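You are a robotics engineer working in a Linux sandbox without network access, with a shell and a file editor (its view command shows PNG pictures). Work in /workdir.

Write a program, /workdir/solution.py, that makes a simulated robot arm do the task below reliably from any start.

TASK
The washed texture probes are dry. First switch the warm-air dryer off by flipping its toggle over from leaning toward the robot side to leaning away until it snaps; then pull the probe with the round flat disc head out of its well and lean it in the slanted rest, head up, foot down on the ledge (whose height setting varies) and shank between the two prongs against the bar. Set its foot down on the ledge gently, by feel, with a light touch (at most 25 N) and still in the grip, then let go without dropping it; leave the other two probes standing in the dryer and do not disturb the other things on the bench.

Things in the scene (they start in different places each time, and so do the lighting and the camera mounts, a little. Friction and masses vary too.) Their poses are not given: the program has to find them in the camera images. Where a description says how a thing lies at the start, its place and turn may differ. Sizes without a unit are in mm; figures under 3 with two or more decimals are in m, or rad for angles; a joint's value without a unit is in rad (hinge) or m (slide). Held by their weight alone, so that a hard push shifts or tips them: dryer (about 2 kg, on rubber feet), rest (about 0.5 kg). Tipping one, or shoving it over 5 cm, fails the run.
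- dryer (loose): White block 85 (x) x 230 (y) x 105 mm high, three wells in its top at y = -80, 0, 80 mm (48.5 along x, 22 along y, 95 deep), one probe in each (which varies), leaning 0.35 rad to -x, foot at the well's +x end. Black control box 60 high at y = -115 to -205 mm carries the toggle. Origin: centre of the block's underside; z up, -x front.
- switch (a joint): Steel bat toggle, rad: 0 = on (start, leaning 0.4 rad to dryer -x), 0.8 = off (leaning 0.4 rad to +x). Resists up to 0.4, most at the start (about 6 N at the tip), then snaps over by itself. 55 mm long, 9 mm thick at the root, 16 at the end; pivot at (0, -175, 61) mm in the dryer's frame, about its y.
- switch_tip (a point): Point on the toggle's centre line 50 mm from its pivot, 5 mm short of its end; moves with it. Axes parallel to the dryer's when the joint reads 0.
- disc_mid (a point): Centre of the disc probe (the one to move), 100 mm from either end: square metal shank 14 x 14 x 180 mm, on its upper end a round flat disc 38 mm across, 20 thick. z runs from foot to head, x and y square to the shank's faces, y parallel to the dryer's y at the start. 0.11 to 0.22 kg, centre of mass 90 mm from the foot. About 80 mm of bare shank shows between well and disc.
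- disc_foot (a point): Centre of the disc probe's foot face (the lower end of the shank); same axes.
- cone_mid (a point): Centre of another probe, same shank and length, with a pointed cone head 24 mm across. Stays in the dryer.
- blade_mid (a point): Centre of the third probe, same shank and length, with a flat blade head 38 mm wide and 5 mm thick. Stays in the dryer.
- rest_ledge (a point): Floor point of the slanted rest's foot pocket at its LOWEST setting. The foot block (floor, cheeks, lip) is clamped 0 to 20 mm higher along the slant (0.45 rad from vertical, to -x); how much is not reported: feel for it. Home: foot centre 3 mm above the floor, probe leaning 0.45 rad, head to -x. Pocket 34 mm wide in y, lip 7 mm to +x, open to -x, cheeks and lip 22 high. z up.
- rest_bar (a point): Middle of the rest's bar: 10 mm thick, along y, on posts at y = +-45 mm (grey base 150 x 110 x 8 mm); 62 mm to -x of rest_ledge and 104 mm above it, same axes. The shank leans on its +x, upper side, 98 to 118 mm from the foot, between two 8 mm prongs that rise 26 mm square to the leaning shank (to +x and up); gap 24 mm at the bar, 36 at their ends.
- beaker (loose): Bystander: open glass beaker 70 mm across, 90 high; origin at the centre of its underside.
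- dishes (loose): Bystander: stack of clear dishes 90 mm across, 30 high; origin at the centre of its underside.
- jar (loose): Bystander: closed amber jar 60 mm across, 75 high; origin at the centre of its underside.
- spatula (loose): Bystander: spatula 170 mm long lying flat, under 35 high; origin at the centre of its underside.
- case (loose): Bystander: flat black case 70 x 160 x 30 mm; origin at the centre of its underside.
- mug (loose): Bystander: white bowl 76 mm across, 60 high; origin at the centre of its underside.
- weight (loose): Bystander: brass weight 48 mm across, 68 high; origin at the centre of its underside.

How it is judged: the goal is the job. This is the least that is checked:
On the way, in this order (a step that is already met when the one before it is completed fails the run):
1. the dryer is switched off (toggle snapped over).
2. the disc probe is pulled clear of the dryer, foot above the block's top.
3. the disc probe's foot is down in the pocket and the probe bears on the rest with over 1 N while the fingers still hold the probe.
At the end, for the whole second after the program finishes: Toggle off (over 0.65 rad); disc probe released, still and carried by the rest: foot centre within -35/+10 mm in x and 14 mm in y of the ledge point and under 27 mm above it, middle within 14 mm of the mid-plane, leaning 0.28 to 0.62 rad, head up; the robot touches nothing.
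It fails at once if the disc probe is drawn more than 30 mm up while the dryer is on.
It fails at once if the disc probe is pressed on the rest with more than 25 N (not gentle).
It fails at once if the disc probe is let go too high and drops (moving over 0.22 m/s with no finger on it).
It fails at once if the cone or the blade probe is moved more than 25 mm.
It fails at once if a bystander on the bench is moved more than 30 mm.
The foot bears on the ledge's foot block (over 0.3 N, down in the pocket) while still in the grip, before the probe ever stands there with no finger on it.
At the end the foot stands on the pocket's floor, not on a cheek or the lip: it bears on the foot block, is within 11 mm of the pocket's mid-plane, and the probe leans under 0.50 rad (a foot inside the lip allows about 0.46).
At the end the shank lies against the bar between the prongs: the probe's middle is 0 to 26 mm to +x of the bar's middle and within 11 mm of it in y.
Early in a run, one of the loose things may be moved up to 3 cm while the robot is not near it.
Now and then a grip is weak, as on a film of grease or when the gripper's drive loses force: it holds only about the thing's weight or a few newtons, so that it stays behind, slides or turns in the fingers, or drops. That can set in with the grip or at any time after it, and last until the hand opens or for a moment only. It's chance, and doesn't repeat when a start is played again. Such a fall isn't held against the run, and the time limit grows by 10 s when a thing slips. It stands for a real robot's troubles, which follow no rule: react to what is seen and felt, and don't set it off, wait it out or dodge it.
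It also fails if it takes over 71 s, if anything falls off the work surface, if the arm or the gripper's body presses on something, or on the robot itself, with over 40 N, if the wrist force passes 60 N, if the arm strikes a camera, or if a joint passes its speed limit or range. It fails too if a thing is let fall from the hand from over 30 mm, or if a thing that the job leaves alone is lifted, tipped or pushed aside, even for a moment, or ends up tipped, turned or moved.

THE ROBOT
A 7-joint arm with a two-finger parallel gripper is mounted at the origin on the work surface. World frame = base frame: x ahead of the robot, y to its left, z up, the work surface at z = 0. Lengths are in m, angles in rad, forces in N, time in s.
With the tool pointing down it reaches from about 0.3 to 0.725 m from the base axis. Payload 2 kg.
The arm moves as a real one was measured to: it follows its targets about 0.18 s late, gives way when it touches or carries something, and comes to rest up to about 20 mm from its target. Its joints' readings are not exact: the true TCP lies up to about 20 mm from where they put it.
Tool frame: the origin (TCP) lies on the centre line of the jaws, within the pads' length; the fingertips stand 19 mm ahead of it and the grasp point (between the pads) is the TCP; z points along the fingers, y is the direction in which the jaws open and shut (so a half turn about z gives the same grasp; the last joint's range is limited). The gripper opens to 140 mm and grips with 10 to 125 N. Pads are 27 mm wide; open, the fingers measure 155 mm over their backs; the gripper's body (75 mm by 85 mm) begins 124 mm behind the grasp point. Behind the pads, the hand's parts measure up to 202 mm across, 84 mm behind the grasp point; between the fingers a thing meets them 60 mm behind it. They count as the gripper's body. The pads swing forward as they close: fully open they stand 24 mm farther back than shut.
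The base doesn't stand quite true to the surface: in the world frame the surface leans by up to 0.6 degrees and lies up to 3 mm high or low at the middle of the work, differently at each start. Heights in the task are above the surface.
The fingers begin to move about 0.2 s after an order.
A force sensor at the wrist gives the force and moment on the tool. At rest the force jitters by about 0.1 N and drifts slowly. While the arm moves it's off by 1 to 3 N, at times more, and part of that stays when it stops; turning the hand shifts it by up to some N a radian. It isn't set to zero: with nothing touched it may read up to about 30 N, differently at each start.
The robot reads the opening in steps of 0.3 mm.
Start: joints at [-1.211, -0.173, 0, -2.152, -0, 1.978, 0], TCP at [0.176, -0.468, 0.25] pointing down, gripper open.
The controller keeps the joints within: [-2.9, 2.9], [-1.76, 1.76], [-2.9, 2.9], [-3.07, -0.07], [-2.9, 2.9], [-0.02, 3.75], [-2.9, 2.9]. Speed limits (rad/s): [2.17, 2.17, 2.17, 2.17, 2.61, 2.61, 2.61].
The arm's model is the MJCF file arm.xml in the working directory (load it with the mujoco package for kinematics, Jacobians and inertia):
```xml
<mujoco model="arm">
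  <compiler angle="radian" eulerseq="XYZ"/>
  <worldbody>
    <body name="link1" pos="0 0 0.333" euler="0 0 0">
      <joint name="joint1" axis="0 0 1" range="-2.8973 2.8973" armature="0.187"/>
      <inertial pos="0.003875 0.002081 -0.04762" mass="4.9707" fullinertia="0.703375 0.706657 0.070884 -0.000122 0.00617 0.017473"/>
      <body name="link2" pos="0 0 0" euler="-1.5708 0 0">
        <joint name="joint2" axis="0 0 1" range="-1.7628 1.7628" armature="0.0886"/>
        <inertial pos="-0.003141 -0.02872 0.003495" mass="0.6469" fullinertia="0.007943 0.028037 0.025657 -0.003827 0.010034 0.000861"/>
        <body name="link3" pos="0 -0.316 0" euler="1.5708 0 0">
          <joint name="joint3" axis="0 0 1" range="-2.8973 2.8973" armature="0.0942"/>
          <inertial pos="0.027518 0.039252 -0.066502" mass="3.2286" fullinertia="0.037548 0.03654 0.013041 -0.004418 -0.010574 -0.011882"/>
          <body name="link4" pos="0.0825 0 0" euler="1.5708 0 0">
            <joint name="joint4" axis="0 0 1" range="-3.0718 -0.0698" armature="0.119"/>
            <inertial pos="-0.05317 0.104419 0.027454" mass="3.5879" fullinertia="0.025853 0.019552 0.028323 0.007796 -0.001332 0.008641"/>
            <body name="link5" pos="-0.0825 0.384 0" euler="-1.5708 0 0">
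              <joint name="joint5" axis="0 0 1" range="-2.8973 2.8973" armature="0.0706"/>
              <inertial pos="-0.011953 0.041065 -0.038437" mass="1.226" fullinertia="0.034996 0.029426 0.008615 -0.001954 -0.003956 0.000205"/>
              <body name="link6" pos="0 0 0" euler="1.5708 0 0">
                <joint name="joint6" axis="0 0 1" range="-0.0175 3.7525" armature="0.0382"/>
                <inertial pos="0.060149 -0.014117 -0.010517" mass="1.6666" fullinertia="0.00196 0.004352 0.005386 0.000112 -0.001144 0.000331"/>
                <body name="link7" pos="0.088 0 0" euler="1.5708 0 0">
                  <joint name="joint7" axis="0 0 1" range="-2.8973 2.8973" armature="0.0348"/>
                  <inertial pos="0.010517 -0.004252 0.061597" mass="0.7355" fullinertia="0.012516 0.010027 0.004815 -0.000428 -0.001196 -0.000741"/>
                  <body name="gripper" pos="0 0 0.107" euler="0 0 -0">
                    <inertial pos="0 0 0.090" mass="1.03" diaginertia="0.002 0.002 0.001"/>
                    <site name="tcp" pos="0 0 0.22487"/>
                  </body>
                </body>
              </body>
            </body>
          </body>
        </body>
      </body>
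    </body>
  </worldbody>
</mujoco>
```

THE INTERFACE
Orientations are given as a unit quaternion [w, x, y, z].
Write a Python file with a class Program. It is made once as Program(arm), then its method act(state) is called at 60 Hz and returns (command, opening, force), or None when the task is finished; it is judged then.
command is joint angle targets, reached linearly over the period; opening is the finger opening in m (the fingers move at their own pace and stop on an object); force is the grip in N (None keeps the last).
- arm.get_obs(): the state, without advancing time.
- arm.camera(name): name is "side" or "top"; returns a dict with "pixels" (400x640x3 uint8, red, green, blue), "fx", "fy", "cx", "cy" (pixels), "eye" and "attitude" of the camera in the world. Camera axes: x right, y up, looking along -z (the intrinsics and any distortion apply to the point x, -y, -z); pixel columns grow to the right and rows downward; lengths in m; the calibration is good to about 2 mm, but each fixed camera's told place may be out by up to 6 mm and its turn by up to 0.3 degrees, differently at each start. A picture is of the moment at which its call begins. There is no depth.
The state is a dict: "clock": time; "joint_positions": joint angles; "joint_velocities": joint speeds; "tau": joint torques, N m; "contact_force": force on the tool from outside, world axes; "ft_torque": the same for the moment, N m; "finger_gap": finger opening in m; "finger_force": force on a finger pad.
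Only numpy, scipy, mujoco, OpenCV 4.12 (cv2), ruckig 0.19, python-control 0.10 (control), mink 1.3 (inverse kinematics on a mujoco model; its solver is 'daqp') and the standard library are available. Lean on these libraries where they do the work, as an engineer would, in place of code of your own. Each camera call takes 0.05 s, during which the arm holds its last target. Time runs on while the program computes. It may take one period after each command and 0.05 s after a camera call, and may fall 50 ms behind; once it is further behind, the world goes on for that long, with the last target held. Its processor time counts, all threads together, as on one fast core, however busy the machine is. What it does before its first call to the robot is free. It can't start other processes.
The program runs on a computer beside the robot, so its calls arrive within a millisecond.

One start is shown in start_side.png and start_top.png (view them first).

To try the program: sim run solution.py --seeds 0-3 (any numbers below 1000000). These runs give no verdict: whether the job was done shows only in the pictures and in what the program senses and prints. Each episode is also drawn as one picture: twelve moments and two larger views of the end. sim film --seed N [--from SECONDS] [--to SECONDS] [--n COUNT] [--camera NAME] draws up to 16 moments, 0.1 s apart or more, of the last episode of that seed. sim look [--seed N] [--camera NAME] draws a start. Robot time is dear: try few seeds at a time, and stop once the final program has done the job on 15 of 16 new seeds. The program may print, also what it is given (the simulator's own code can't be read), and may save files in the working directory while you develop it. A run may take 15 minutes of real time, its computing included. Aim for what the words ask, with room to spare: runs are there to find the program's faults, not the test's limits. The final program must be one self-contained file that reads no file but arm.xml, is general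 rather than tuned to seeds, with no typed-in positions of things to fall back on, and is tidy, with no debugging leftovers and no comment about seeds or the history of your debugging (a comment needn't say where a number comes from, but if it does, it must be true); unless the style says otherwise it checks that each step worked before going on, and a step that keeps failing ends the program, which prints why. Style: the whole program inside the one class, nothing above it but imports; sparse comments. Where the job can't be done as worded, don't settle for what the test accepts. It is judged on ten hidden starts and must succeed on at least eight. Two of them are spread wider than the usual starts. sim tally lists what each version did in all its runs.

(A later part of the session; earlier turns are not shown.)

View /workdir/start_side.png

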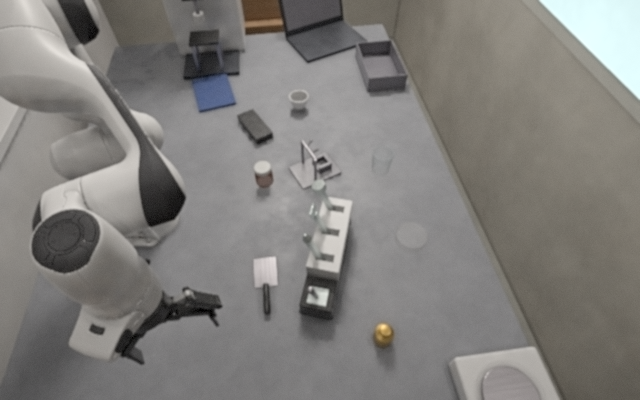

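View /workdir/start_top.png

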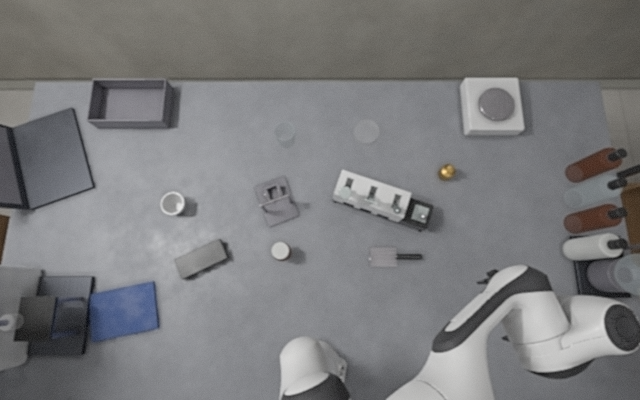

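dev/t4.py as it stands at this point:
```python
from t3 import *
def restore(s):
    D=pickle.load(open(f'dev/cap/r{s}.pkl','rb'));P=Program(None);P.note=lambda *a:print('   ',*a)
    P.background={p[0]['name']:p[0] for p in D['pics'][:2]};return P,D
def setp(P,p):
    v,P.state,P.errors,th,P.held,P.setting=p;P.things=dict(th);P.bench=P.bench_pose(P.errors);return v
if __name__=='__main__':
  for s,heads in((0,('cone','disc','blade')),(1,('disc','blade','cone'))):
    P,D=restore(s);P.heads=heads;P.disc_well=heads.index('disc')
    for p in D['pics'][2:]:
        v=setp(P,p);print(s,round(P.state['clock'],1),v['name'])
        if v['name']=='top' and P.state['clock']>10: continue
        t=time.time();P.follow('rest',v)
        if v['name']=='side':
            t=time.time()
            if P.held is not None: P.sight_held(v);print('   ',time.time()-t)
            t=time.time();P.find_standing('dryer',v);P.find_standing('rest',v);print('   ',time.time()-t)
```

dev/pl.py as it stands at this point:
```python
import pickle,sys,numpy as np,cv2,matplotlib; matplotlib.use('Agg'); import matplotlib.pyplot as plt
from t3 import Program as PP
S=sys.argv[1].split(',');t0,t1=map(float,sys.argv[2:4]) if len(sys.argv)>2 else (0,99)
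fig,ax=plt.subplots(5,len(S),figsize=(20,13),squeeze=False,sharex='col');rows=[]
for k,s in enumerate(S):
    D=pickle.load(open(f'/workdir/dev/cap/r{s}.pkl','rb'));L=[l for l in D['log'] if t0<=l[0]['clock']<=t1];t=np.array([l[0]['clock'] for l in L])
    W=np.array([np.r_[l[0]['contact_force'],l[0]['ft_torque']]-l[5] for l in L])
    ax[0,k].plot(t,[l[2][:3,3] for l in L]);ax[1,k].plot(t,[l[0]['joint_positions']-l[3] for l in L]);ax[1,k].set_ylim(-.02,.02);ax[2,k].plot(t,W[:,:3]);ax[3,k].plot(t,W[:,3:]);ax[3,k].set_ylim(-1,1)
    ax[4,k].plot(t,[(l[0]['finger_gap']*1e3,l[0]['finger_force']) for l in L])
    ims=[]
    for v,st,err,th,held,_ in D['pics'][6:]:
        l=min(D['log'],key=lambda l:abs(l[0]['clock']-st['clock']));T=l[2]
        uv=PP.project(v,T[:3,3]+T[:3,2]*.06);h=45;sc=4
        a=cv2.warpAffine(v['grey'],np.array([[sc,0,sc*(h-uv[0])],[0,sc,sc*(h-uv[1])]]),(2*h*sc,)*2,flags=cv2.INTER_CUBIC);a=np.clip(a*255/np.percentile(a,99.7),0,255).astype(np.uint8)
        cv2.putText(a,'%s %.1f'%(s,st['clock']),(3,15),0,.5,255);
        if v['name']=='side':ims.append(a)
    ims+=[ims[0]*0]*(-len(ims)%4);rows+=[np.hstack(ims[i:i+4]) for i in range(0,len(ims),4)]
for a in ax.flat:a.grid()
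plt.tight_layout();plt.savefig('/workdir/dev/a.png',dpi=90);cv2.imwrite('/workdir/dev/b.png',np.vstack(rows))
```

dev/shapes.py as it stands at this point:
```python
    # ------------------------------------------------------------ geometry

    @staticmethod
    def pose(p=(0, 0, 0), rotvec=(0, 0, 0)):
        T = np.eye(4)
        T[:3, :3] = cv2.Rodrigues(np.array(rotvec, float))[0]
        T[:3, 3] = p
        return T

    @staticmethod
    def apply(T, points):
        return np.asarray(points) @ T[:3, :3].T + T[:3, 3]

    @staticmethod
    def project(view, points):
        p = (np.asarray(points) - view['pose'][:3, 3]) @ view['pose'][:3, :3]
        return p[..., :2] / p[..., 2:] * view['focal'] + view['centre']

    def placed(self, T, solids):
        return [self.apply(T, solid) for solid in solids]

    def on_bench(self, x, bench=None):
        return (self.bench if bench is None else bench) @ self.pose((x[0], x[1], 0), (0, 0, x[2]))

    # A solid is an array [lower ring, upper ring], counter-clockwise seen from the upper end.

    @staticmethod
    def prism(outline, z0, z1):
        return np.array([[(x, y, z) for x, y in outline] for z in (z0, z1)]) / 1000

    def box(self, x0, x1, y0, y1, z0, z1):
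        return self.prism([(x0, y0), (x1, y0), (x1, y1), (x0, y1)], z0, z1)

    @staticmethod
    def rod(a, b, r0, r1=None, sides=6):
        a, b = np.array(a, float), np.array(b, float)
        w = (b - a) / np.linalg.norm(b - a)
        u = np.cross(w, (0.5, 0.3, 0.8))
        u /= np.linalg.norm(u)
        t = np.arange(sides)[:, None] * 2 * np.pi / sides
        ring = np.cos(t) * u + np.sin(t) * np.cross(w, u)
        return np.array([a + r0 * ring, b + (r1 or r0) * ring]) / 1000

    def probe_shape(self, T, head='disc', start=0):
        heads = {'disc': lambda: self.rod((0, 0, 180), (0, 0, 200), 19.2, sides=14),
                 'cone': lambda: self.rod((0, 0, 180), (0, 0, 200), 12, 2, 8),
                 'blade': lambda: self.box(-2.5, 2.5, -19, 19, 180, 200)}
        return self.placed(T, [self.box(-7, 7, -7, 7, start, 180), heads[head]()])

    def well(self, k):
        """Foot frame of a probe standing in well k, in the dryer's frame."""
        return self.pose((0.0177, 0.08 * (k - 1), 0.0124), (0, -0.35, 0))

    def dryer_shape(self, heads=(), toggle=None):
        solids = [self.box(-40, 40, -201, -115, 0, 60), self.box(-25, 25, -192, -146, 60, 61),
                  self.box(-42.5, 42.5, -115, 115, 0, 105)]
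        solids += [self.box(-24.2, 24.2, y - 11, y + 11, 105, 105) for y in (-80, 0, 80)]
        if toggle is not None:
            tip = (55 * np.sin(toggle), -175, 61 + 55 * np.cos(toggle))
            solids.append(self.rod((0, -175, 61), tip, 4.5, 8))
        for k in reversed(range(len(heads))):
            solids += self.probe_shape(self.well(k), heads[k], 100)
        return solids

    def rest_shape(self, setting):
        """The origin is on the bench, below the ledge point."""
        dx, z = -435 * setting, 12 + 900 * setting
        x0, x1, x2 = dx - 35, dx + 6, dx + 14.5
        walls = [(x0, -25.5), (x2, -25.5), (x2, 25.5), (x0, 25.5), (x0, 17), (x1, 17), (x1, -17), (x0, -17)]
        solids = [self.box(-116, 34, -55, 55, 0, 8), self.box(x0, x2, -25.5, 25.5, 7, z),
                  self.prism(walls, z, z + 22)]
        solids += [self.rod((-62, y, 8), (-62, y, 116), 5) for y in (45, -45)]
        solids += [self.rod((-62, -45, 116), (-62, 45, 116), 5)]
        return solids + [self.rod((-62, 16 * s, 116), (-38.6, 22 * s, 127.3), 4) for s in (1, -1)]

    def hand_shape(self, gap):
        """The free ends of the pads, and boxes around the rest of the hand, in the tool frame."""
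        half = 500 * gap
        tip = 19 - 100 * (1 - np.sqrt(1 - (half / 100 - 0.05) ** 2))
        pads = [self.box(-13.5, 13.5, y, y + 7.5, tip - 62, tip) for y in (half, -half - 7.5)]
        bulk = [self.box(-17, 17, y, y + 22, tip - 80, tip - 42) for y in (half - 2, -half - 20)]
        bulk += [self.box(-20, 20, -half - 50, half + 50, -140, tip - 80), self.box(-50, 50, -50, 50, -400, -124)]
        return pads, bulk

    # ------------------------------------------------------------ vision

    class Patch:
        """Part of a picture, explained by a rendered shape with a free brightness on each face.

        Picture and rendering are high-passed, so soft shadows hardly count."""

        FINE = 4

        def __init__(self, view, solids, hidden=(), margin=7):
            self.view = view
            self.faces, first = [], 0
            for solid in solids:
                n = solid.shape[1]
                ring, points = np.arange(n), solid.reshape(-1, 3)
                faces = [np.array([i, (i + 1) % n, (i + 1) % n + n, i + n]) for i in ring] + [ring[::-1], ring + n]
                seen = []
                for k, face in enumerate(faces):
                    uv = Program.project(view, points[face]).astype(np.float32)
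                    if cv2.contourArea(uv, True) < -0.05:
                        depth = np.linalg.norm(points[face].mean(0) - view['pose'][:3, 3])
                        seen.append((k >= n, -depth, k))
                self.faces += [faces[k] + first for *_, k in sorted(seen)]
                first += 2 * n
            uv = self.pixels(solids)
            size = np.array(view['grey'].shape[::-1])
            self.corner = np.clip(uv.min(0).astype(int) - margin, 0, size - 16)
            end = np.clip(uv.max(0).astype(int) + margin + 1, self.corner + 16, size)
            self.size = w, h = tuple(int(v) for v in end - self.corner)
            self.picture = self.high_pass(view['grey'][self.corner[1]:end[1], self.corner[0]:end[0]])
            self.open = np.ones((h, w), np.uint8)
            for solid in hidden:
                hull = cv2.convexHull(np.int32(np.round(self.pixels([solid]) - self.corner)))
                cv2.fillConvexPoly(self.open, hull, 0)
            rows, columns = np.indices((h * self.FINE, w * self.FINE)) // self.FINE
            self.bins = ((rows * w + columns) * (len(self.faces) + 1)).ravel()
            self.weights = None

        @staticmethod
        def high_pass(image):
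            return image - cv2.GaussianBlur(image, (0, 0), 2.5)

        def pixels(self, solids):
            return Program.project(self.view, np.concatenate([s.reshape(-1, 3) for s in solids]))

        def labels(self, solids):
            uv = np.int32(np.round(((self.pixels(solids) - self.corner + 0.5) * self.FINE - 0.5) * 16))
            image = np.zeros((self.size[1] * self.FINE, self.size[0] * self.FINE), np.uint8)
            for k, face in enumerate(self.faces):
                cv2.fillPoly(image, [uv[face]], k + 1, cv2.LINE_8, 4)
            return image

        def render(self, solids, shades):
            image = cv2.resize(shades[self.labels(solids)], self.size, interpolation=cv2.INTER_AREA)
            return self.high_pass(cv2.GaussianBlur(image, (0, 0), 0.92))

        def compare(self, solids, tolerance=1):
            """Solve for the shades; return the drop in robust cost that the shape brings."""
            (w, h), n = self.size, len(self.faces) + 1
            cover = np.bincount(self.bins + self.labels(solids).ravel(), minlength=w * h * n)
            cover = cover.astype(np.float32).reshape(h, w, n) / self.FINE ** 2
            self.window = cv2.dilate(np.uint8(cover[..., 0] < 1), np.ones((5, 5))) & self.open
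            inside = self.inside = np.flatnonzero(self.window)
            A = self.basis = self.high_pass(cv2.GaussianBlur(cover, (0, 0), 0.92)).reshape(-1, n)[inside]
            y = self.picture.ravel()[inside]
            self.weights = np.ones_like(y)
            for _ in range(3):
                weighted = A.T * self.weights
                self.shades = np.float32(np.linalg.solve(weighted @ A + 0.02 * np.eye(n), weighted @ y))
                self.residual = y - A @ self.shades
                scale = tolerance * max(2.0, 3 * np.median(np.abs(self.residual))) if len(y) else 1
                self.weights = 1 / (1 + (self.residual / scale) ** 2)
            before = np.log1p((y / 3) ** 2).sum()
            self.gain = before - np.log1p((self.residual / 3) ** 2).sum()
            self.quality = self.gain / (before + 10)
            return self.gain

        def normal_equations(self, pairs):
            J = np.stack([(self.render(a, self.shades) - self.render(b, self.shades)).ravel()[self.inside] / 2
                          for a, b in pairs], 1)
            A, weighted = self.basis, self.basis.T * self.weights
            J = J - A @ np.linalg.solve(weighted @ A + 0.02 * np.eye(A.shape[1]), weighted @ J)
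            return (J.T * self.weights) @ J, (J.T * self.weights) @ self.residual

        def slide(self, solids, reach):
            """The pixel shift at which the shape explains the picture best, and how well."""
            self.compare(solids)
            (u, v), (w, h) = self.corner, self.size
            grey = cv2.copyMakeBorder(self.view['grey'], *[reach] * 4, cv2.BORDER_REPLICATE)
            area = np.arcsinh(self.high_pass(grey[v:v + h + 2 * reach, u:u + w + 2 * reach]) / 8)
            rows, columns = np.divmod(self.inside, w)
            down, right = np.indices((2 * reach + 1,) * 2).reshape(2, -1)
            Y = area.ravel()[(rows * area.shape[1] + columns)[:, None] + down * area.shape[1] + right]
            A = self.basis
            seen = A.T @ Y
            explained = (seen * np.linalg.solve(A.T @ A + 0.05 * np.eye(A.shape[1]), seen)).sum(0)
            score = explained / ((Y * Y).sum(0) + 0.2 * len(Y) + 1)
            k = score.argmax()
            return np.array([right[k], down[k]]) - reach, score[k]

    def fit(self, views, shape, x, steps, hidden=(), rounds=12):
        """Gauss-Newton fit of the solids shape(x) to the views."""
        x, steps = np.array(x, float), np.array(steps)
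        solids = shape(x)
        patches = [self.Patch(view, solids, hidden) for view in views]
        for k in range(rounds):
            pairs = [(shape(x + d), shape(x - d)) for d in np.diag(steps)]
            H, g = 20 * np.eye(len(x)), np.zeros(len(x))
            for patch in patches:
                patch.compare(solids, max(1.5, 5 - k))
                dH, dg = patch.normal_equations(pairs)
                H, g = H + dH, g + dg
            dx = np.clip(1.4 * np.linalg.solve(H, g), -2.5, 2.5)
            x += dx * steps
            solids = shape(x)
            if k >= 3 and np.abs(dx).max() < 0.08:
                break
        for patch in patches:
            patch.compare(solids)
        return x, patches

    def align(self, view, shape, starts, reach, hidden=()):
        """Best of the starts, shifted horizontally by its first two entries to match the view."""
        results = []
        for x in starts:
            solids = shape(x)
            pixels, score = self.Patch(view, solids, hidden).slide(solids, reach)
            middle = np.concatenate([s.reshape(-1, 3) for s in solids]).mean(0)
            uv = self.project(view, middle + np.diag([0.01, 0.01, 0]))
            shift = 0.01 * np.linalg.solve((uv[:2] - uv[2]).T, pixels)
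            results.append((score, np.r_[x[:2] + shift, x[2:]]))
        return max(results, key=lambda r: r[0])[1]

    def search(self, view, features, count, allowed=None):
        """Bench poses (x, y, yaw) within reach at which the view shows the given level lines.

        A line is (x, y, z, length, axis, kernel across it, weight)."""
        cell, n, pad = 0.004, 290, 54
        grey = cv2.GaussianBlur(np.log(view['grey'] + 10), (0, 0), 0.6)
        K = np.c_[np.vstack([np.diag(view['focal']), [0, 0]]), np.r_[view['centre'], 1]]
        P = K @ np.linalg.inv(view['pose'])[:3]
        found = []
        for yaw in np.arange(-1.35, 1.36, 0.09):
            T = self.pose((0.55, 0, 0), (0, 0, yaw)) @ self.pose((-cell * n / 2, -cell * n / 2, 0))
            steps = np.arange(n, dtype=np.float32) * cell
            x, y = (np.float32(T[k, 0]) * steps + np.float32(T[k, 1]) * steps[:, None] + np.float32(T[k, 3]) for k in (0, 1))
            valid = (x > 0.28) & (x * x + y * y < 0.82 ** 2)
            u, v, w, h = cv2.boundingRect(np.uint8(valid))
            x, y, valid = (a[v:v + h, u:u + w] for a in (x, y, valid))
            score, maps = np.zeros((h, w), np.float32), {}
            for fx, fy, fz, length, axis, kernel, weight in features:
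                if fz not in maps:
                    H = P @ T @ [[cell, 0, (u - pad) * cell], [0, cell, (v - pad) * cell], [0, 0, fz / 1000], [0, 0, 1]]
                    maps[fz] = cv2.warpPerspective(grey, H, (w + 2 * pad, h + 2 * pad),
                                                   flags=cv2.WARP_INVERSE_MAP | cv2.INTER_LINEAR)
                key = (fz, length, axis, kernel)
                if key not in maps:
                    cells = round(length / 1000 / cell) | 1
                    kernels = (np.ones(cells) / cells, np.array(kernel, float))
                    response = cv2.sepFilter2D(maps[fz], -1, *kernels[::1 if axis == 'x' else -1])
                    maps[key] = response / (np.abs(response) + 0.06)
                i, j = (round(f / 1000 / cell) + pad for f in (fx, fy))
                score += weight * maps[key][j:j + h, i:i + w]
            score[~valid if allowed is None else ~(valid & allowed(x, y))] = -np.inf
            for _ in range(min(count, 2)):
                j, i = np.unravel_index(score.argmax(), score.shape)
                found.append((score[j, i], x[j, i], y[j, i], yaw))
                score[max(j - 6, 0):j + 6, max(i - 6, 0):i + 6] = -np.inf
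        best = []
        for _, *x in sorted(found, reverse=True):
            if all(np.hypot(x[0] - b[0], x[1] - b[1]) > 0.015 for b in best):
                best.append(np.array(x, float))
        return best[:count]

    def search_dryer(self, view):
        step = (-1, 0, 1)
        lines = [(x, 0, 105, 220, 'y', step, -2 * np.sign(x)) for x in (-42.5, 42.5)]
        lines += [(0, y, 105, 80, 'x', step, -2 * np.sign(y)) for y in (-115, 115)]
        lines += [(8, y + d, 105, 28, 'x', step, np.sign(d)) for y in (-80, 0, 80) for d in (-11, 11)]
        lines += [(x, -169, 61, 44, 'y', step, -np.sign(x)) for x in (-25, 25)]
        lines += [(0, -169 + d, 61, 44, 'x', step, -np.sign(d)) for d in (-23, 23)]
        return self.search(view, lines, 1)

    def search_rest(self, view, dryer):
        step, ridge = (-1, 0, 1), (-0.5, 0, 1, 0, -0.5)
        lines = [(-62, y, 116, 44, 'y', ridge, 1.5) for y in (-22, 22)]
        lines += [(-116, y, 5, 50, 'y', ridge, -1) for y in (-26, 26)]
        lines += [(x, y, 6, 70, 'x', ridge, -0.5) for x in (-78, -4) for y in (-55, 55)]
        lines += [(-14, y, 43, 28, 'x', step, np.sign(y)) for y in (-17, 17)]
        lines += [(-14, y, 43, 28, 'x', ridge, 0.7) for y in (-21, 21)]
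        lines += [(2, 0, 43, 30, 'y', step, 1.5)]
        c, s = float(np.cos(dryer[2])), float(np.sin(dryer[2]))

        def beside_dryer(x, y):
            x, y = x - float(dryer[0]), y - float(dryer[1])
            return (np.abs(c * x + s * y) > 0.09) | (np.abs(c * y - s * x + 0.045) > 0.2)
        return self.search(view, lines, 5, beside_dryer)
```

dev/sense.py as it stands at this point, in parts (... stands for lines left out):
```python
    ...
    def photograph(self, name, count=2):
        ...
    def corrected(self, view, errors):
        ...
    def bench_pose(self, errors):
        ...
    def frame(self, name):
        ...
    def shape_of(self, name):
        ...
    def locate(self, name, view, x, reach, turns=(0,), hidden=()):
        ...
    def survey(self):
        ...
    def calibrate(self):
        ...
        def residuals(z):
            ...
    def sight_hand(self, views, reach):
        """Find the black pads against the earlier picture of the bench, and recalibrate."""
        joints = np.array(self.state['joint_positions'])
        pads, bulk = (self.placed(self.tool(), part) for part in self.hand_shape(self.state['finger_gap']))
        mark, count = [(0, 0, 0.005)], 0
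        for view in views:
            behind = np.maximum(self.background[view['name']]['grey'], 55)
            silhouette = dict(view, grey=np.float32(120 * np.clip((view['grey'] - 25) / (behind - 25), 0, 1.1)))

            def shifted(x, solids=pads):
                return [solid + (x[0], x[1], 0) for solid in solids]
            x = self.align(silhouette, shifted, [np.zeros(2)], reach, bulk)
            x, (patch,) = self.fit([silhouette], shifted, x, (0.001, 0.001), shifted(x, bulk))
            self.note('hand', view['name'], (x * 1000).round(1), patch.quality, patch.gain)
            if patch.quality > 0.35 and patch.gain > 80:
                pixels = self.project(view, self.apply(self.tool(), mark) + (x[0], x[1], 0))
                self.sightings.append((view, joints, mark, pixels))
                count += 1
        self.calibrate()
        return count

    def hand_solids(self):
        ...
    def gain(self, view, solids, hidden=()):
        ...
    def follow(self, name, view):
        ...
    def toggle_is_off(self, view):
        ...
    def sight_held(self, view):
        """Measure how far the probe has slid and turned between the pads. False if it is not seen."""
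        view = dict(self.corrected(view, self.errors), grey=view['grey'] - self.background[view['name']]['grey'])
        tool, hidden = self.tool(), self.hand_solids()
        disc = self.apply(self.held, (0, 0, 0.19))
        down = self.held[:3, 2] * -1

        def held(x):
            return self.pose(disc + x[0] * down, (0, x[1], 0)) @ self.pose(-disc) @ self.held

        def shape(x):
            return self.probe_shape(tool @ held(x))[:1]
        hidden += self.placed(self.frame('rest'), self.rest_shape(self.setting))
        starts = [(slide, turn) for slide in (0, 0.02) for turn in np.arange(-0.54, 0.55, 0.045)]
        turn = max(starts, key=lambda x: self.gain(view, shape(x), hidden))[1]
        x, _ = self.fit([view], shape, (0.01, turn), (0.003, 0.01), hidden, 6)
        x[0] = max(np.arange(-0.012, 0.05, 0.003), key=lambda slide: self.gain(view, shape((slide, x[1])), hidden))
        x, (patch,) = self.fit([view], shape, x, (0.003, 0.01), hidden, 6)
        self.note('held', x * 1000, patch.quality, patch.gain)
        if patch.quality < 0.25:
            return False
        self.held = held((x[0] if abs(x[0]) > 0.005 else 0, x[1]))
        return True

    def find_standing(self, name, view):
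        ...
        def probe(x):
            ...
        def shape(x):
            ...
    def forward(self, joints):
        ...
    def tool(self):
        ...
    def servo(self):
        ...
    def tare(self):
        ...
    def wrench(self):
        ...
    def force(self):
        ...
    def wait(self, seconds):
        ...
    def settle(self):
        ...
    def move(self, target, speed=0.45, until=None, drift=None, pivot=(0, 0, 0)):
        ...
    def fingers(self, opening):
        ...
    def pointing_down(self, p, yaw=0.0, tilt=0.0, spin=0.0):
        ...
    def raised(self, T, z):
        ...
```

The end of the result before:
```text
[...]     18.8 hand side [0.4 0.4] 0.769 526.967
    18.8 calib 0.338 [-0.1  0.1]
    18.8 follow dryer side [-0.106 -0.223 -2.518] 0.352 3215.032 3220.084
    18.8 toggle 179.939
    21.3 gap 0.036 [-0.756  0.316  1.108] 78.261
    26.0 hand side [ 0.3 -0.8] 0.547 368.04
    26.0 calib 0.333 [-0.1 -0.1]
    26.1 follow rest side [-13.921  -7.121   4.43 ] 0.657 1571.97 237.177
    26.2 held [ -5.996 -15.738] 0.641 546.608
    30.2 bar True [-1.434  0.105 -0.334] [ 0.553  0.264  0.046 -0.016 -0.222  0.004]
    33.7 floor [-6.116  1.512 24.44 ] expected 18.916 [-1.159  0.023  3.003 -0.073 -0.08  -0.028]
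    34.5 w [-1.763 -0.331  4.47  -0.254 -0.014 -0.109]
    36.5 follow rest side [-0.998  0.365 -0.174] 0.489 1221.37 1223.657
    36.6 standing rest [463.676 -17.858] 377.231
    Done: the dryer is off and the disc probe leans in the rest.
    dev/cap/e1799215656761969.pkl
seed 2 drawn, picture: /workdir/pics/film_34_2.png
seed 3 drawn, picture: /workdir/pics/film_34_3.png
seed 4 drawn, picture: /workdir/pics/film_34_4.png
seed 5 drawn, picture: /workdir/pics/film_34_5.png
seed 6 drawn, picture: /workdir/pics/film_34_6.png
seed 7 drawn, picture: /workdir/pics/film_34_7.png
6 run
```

```bash
cd /workdir; cat > dev/pq.py <<'E'
import pickle,sys,numpy as np,matplotlib; matplotlib.use('Agg'); import matplotlib.pyplot as plt
S=sys.argv[1].split(',');fig,ax=plt.subplots(3,len(S),figsize=(20,12),squeeze=False)
for k,s in enumerate(S):
    L=pickle.load(open(f'/workdir/dev/cap/r{s}.pkl','rb'))['log'];t=[l[0]['clock'] for l in L]
    ax[0,k].plot(t,[l[0]['joint_positions'] for l in L]);ax[0,k].legend(range(1,8));ax[1,k].plot(t,[l[0]['joint_velocities'] for l in L]);ax[2,k].plot(t,[l[2][:3,3]-l[1][:3,3] for l in L])
for a in ax.flat:a.grid()
plt.tight_layout();plt.savefig('/workdir/dev/a.png',dpi=85)
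E
python dev/pl.py 3,6; python dev/pq.py 3,6
```

View /workdir/dev/a.png

View /workdir/dev/b.png

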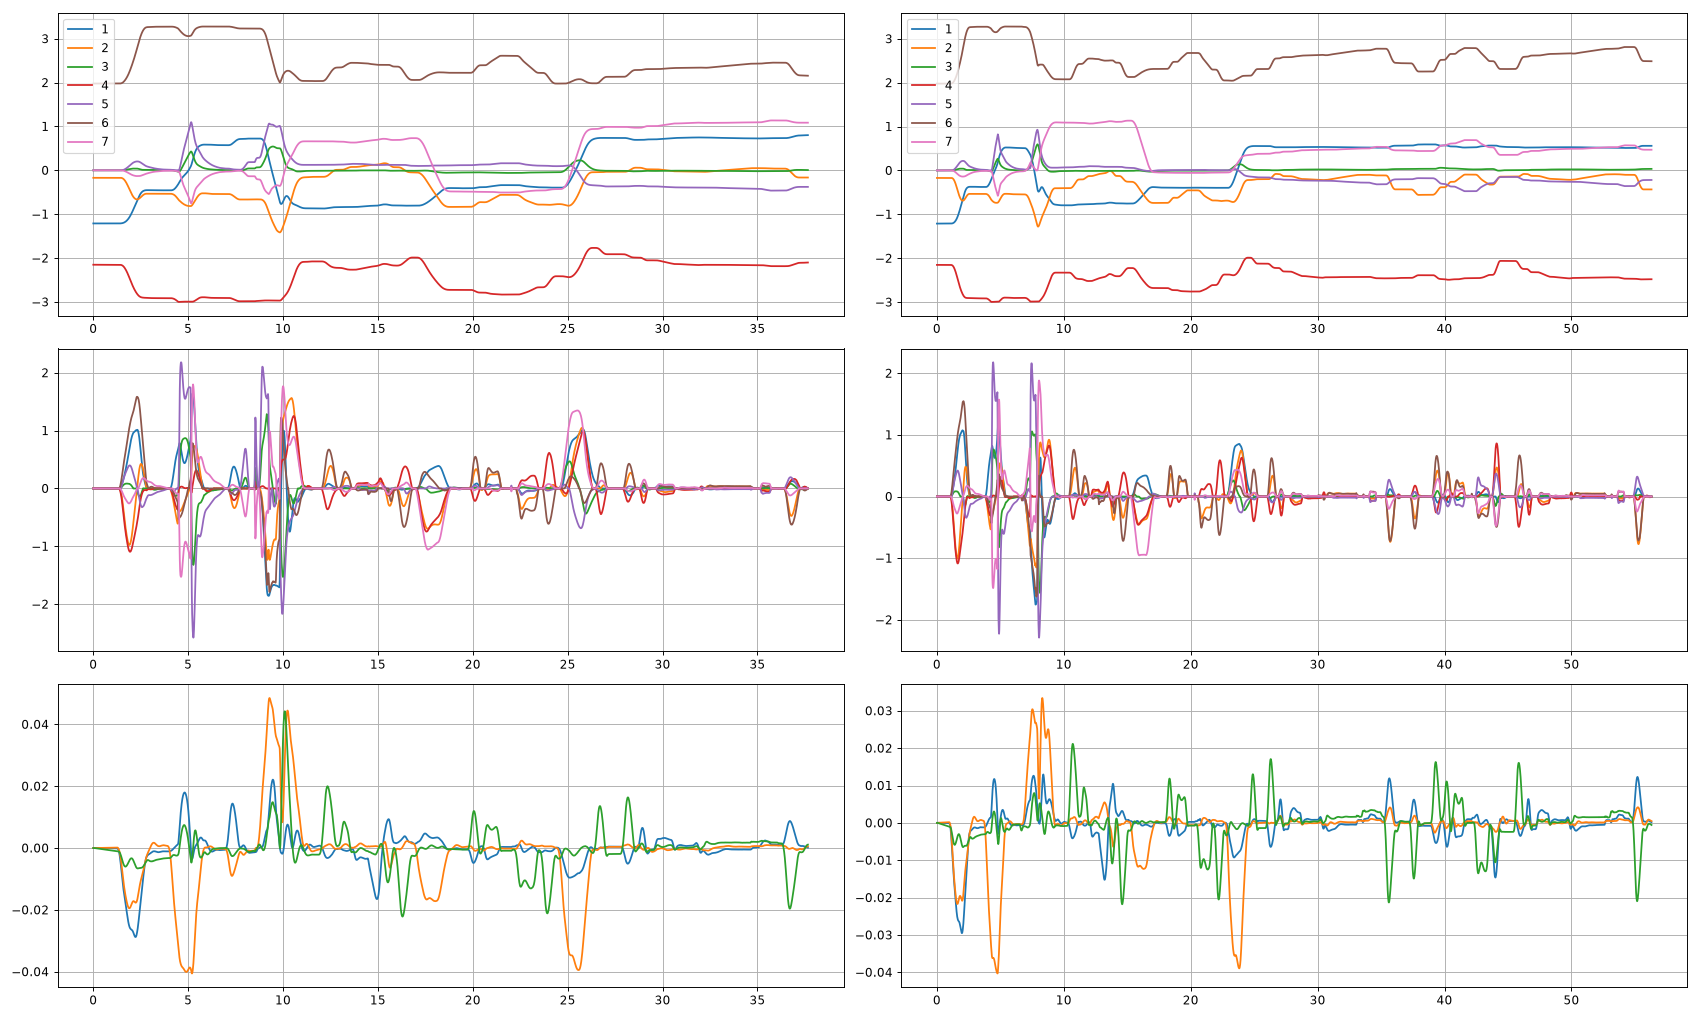

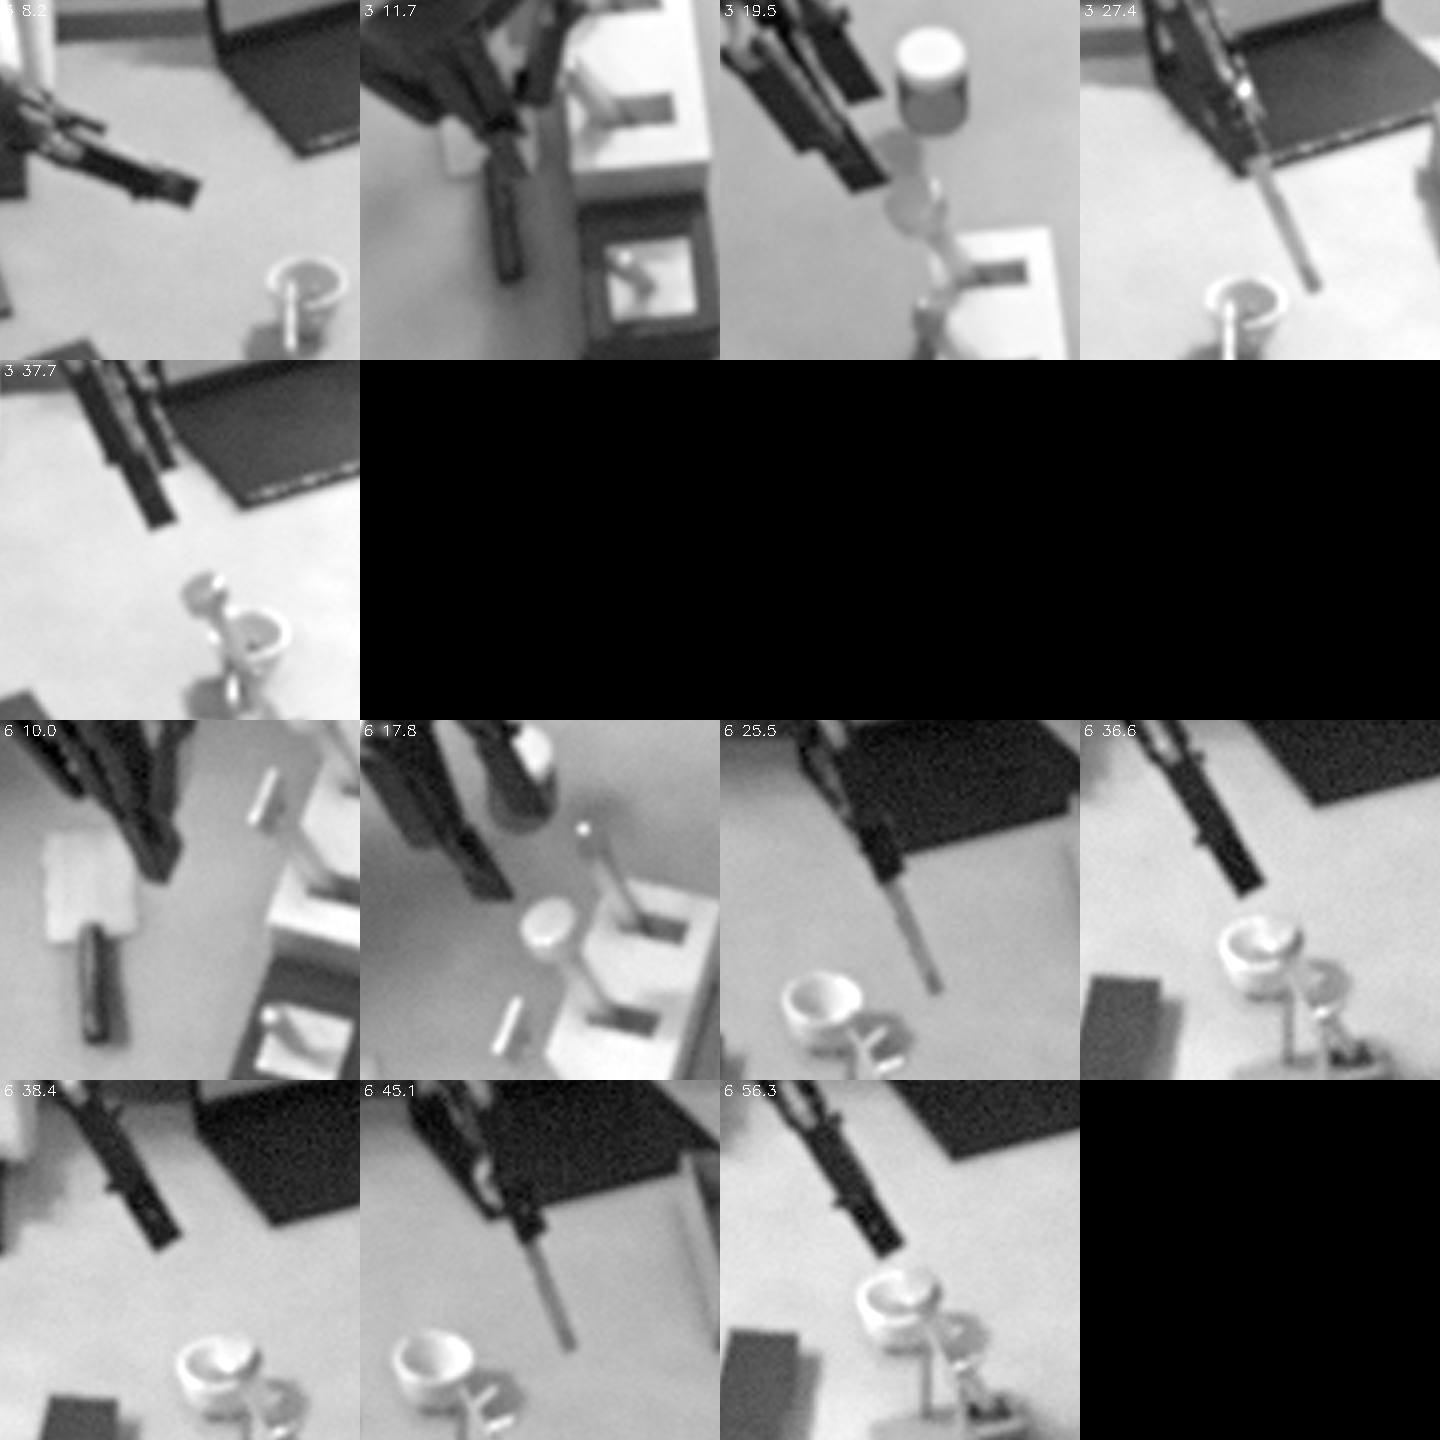

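```bash
cd /workdir; python - <<'E'
s=open('dev/shapes.py').read()
s=s.replace('''        Picture and rendering are high-passed, so soft shadows hardly count."""''','''        Picture and rendering are high-passed, so soft shadows hardly count. A view may
        carry a picture of what is behind the shape."""''')
s=s.replace('''            self.picture = self.high_pass(view['grey'][self.corner[1]:end[1], self.corner[0]:end[0]])
''','''            area = np.s_[self.corner[1]:end[1], self.corner[0]:end[0]]
            self.behind = view['behind'][area] if 'behind' in view else np.float32(0)
            self.picture = self.high_pass(view['grey'][area] - self.behind)
''')
s=s.replace('''            image = cv2.resize(shades[self.labels(solids)], self.size, interpolation=cv2.INTER_AREA)
            return self.high_pass(cv2.GaussianBlur(image, (0, 0), 0.92))
''','''            table = np.float32(np.c_[shades, np.arange(len(shades)) == 0])
            image = cv2.resize(table.take(self.labels(solids), 0), self.size, interpolation=cv2.INTER_AREA)
            image = cv2.GaussianBlur(image, (0, 0), 0.92)
            return self.high_pass(image[..., 0] - (1 - image[..., 1]) * self.behind)
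''')
s=s.replace('''            A = self.basis = self.high_pass(cv2.GaussianBlur(cover, (0, 0), 0.92)).reshape(-1, n)[inside]
            y = self.picture.ravel()[inside]
''','''            cover = cv2.GaussianBlur(cover, (0, 0), 0.92).reshape(h, w, n)
            A = self.basis = self.high_pass(cover).reshape(-1, n)[inside]
            y = (self.picture + self.high_pass((1 - cover[..., 0]) * self.behind)).ravel()[inside]
''')
s=s.replace("before = np.log1p((y / 3) ** 2).sum()","before = np.log1p((self.picture.ravel()[inside] / 3) ** 2).sum()")
s=s.replace("            self.weights = None\n","")
open('dev/shapes.py','w').write(s)
s=open('dev/sense.py').read()
s=s.replace('''            behind = np.maximum(self.background[view['name']]['grey'], 55)
            silhouette = dict(view, grey=np.float32(120 * np.clip((view['grey'] - 25) / (behind - 25), 0, 1.1)))
''','''            behind = self.background[view['name']]['grey']
            silhouette = dict(view, grey=120 * np.clip((view['grey'] + 10) / (behind + 10), 0, 1.1))
''')
s=s.replace("self.fit([silhouette], shifted, x,","self.fit([dict(view, behind=behind)], shifted, x,")
s=s.replace("view = dict(self.corrected(view, self.errors), grey=view['grey'] - self.background[view['name']]['grey'])","view = dict(self.corrected(view, self.errors), behind=self.background[view['name']]['grey'])")
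open('dev/sense.py','w').write(s)
E
cat > dev/t5.py <<'E'
from t4 import *
out={}
for s in map(int,sys.argv[1:]):
    P,D=restore(s);N=[];P.note=lambda *a:N.append(a);P.calibrate=lambda:None;obs=[]
    for p in D['pics'][2:]:
        v=setp(P,p);P.errors=D['errors'];P.bench=P.bench_pose(P.errors);v=P.corrected(v,P.errors)
        if v['name']=='top' and P.state['clock']>9:continue
        P.sightings=[];P.sight_hand([v],5);n=N[-1]
        print(s,round(P.state['clock'],1),n[1],n[2],'%.2f %.0f'%(n[3],n[4]),end=' ')
        if P.held is not None and v['name']=='side': P.sight_held(v);print(N[-1][1:],end='')
        print()
        obs+=[(x[0]['name'],*x[1:],P.state['finger_gap']) for x in P.sightings]
    out[s]=(obs,[x for x in D['sightings'] if isinstance(x[1],str)],D['landmarks'],{n:{k:v[k] for k in v if k!='grey'} for n,v in P.background.items()})
pickle.dump(out,open('dev/obs.pkl','wb'))
E
OMP_NUM_THREADS=1 python dev/t5.py 0 1 2 3 4 5 6 7
```

```text
0 6.0 top [ 0.3 -0.5] 0.61 375 
0 6.0 side [-0.6 -0.4] 0.76 875 
0 8.2 top [-1.2  0.3] 0.54 320 
0 8.2 side [ 0.5 -0.4] 0.55 904 
0 12.3 side [-0.5  1.3] 0.70 308 
0 19.2 side [ 1.8 -0.8] 0.77 1174 
0 21.5 side [ 2.5 -1.3] 0.41 490 
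0 27.1 side [-0.5  0.6] 0.54 404 (array([ -3.7685, -12.174 ]), np.float32(0.5406847), np.float32(438.76926))
0 29.0 side [-0.4 -1.2] 0.56 391 (array([ 41.5576, -15.5052]), np.float32(0.5559665), np.float32(353.72168))
0 37.3 side [1.1 0.5] 0.55 419 (array([ 17.9577, -12.3954]), np.float32(0.37648773), np.float32(161.77972))
0 40.7 side [-0.7  3.7] 0.40 584 
1 6.2 top [1.7 0.1] 0.44 260 
1 6.2 side [-0.9 -0. ] 0.76 577 
1 8.3 top [-1.9  0.9] 0.54 278 
1 8.3 side [1.  0.6] 0.42 734 
1 11.9 side [ 4.6 13.8] 0.33 89 
1 18.7 side [-1.2  0.4] 0.54 288 
1 20.9 side [1.3 1.7] 0.59 123 
1 26.6 side [ 0.2 -0. ] 0.56 357 (array([ -4.7433, -24.657 ]), np.float32(0.47889662), np.float32(261.96667))
1 28.1 side [-1.6 -3.5] 0.54 372 (array([ -6.471 , -27.9872]), np.float32(0.73742795), np.float32(570.92596))
1 36.6 side [-1.7 -0. ] 0.59 394 (array([ 20.4126, -52.5692]), np.float32(0.50000674), np.float32(149.76399))
1 39.9 side [0.9 4.2] 0.57 497 
2 3.7 top [-0.2 -0.3] 0.48 222 
2 3.7 side [0.2 0.1] 0.68 1329 
2 5.9 top [0.6 0.3] 0.39 276 
2 5.9 side [-0.9 -0.7] 0.75 771 
2 9.7 side [-1.   0.5] 0.69 373 
2 17.1 side [1.3 0.5] 0.85 1269 
2 24.6 side [-0.4  1.9] 0.41 263 (array([ -2.9496, -20.4184]), np.float32(0.5934889), np.float32(622.10974))
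2 35.6 side [0.6 1.2] 0.67 592 
3 3.7 top [-0.5 -0.5] 0.70 383 
3 3.7 side [0.5 0.9] 0.70 1635 
3 6.7 top [-6.3  5.6] 0.20 147 
3 6.7 side [ 0.4 -0.7] 0.65 411 
3 8.2 top [-0.1  0.2] 0.41 309 
3 8.2 side [0.7 1. ] 0.61 304 
3 11.7 side [-0.   2.4] 0.40 85 
3 19.5 side [-2.   0.8] 0.76 890 
3 27.4 side [3.6 0.5] 0.35 132 (array([ 5.6919, 36.9505]), np.float32(0.617885), np.float32(684.1037))
3 37.7 side [ 4.5 -0.1] 0.57 554 
4 4.1 top [-0.6  0.8] 0.65 366 
4 4.1 side [1.1 0.1] 0.44 452 
4 6.2 top [0.1 0.3] 0.42 281 
4 6.2 side [-0.5  1. ] 0.86 651 
4 9.6 side [0.4 0.3] 0.66 173 
4 16.9 side [ 0.1 -0.2] 0.75 403 
4 24.4 side [-1.6 -0.6] 0.61 320 (array([ -2.4849, -12.6325]), np.float32(0.5518705), np.float32(382.3794))
4 35.7 side [-1.8  1.5] 0.70 352 
5 4.0 top [-1.5  0.2] 0.57 358 
5 4.0 side [-0.5  1. ] 0.71 1152 
5 6.2 top [3.  0.5] 0.46 387 
5 6.2 side [1.3 0.1] 0.65 458 
5 9.8 side [0.8 0.4] 0.66 335 
5 17.2 side [-0.1  1.6] 0.73 716 
5 24.7 side [1.6 0.1] 0.67 375 (array([ -3.9875, -12.5454]), np.float32(0.59172326), np.float32(435.88672))
5 35.0 side [1.  3.2] 0.73 428 
6 3.5 top [-0.8 -0.3] 0.60 310 
6 3.5 side [-0.8 -0.8] 0.63 914 
6 6.3 top [0.2 0.7] 0.49 355 
6 6.3 side [-0.4 -0.1] 0.80 533 
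6 10.0 side [-0.7  0.6] 0.73 378 
6 17.8 side [1.5 1. ] 0.55 368 
6 25.5 side [-0.3  1.6] 0.48 210 (array([ -6.8127, -20.5227]), np.float32(0.6423601), np.float32(411.19562))
6 36.6 side [-1.1  3. ] 0.65 348 
6 38.4 side [-1.3  2.7] 0.65 415 
6 45.1 side [-1.7  1.3] 0.49 280 (array([-13.2195, -36.179 ]), np.float32(0.68106294), np.float32(444.36575))
6 56.3 side [-1.1  2.8] 0.61 345 
7 3.9 top [-1.1  1.4] 0.32 117 
7 3.9 side [ 0.4 -1. ] 0.62 943 
7 5.6 top [-0.4 -0.5] 0.66 264 
7 5.6 side [0.7 0.5] 0.54 714 
7 7.8 top [-0.5  0.1] 0.55 329 
7 7.8 side [-0.1 -0.4] 0.80 615 
7 11.2 side [0.1 0.5] 0.73 365 
7 18.6 side [0.1 0.1] 0.75 508 
7 25.8 side [ 0.5 -2.2] 0.53 351 (array([ -5.0749, -14.5787]), np.float32(0.6640369), np.float32(564.7485))
7 36.4 side [-0.7  1.6] 0.75 713
```

```bash
cd /workdir; cat > dev/t6.py <<'E'
from t4 import *
O=pickle.load(open('dev/obs.pkl','rb'));P=Program(None)
def grav(q):
    P.data.qpos[:]=q;P.data.qvel[:]=0;mujoco.mj_forward(P.model,P.data);return P.data.qfrc_bias.copy()
GR={s:[grav(o[1]) for o in O[s][0]] for s in O}
def run(ns,npp,apply_,sp,ppsp=None):
    S=list(O);n=22+6+npp
    def one(s,z,sh):
        obs,lm,L,V=O[s];bench=P.bench_pose(z);fr={k:P.on_bench(x,bench) for k,x in zip(L,z[22:28].reshape(-1,3))};vs={k:P.corrected(v,z) for k,v in V.items()}
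        r=[z[:22]/P.SPREAD]+([z[28:]/ppsp] if npp else [])
        for c,k,pts,px in lm:r.append((P.project(vs[c],P.apply(fr[k],pts))-px).ravel()/.3)
        h=[(P.project(vs[c],P.apply(apply_(q+z[:7],sh,z[28:],g,gap),pts))-px).ravel()/.3 for (c,q,pts,px,gap),g in zip(obs,GR[s])]
        return np.concatenate(r+h),np.concatenate(h)
    def res(Z): return np.concatenate([Z[:ns]/sp]+[one(s,Z[ns+i*n:ns+(i+1)*n],Z[:ns])[0] for i,s in enumerate(S)])
    Z=np.concatenate([np.zeros(ns)]+[np.r_[np.zeros(22),np.concatenate(list(O[s][2].values())),np.zeros(npp)] for s in S])
    r0=res(Z);sparsity=np.zeros((len(r0),len(Z)),bool);sparsity[:,:ns]=1;k=ns
    for i,s in enumerate(S):
        m=len(one(s,Z[ns+i*n:ns+(i+1)*n],Z[:ns])[0]);sparsity[k:k+m,ns+i*n:ns+(i+1)*n]=1;k+=m
    f=least_squares(res,Z,x_scale=.003,jac_sparsity=sparsity,loss='soft_l1',f_scale=2,max_nfev=25,tr_options=dict(atol=1e-9,btol=1e-9,maxiter=2000));Z=f.x
    h=np.concatenate([one(s,Z[ns+i*n:ns+(i+1)*n],Z[:ns])[1] for i,s in enumerate(S)])*.3
    print('cost',round(f.cost,1),'rms',h.std().round(3),'shared',Z[:ns]*1e3);ZZ=Z[ns:].reshape(-1,n);print('   mean',(ZZ[:,:22].mean(0)*1e3).round(1),'\n   std',(ZZ[:,:22].std(0)*1e3).round(1))
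run(1,0,lambda q,sh,pp,g,gap:P.forward(q),.01)
run(4,0,lambda q,sh,pp,g,gap:P.forward(q)@P.pose(sh[:3]+[0,0,sh[3]*gap/.1]),.01)
run(3,0,lambda q,sh,pp,g,gap:P.forward(q-g*np.array([0,sh[0]/30,0,sh[1]/20,0,sh[2]/3,0])),.02)
run(1,3,lambda q,sh,pp,g,gap:P.forward(q)@P.pose(pp),.01,.002)
run(1,7,lambda q,sh,pp,g,gap:P.forward(q+pp*(q-np.array([0,0,0,-2.3,0,2.5,0]))),.01,.005)
E
OMP_NUM_THREADS=1 python dev/t6.py
```

```text
cost 117.4 rms 0.28 shared [-0.]
   mean [  4.8  -0.5   5.7 -10.8  14.7  -7.4   0.   -1.3  -1.   -1.4  -0.8  -0.2  -0.6  -1.4   1.8  -0.1   1.2   0.9  -0.3  -0.9   0.4   0.3] 
   std [2.7 4.8 4.  4.  3.5 6.4 0.  2.  1.9 1.4 1.8 1.6 1.3 1.4 1.6 1.6 1.3 1.7 1.3 1.  1.6 0.5]
cost 110.3 rms 0.277 shared [-0.376   0.2839 -2.4495  0.4748]
   mean [  5.    3.5   5.5  -6.5  11.8 -10.5   0.   -1.3  -0.5  -1.1  -0.8  -0.3  -0.8  -1.7   1.3  -0.3   1.2   0.6   0.   -0.5   0.9   0.4] 
   std [2.6 4.8 3.9 3.9 3.7 6.1 0.  2.1 1.9 1.4 1.8 1.7 1.3 1.5 1.4 1.6 1.3 1.6 1.3 0.9 1.6 0.4]
cost 107.9 rms 0.281 shared [ 0.6609  3.9592 13.0567]
   mean [ 4.7 -1.9  5.8 -4.5 13.2  2.4 -0.  -1.5 -0.9 -1.2 -0.9 -0.2 -0.7 -1.7  1.5  0.3  1.1  0.9 -0.2 -0.9  0.3  0.4] 
   std [2.6 4.4 3.9 3.7 3.7 6.1 0.  2.1 1.9 1.4 1.8 1.6 1.3 1.4 1.5 1.7 1.3 1.7 1.3 1.  1.6 0.4]
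cost 101.7 rms 0.242 shared [-0.]
   mean [ 5.6  2.   4.8 -8.1 12.7 -8.3  0.  -1.3 -0.7 -1.3 -0.8 -0.3 -0.7 -1.6  1.4 -0.2  1.2  0.7  0.  -0.6  0.7  0.4] 
   std [3.1 4.  2.9 1.4 3.9 4.4 0.  2.  2.  1.2 1.8 1.6 1.3 1.5 1.4 1.7 1.4 1.6 1.3 0.9 1.6 0.5]
cost 100.1 rms 0.245 shared [0.]
   mean [ 5.   0.7  5.5 -7.6 13.8 -8.5 -0.  -1.3 -1.5 -0.7 -0.3 -0.3 -0.5 -0.9  0.9  0.   1.   1.3 -0.1 -0.5  0.7  0.4] 
   std [2.4 3.4 3.4 2.8 3.1 4.7 0.  2.  1.9 1.3 1.5 1.6 1.2 1.  1.7 1.6 1.2 1.7 1.3 0.6 1.6 0.4]
```

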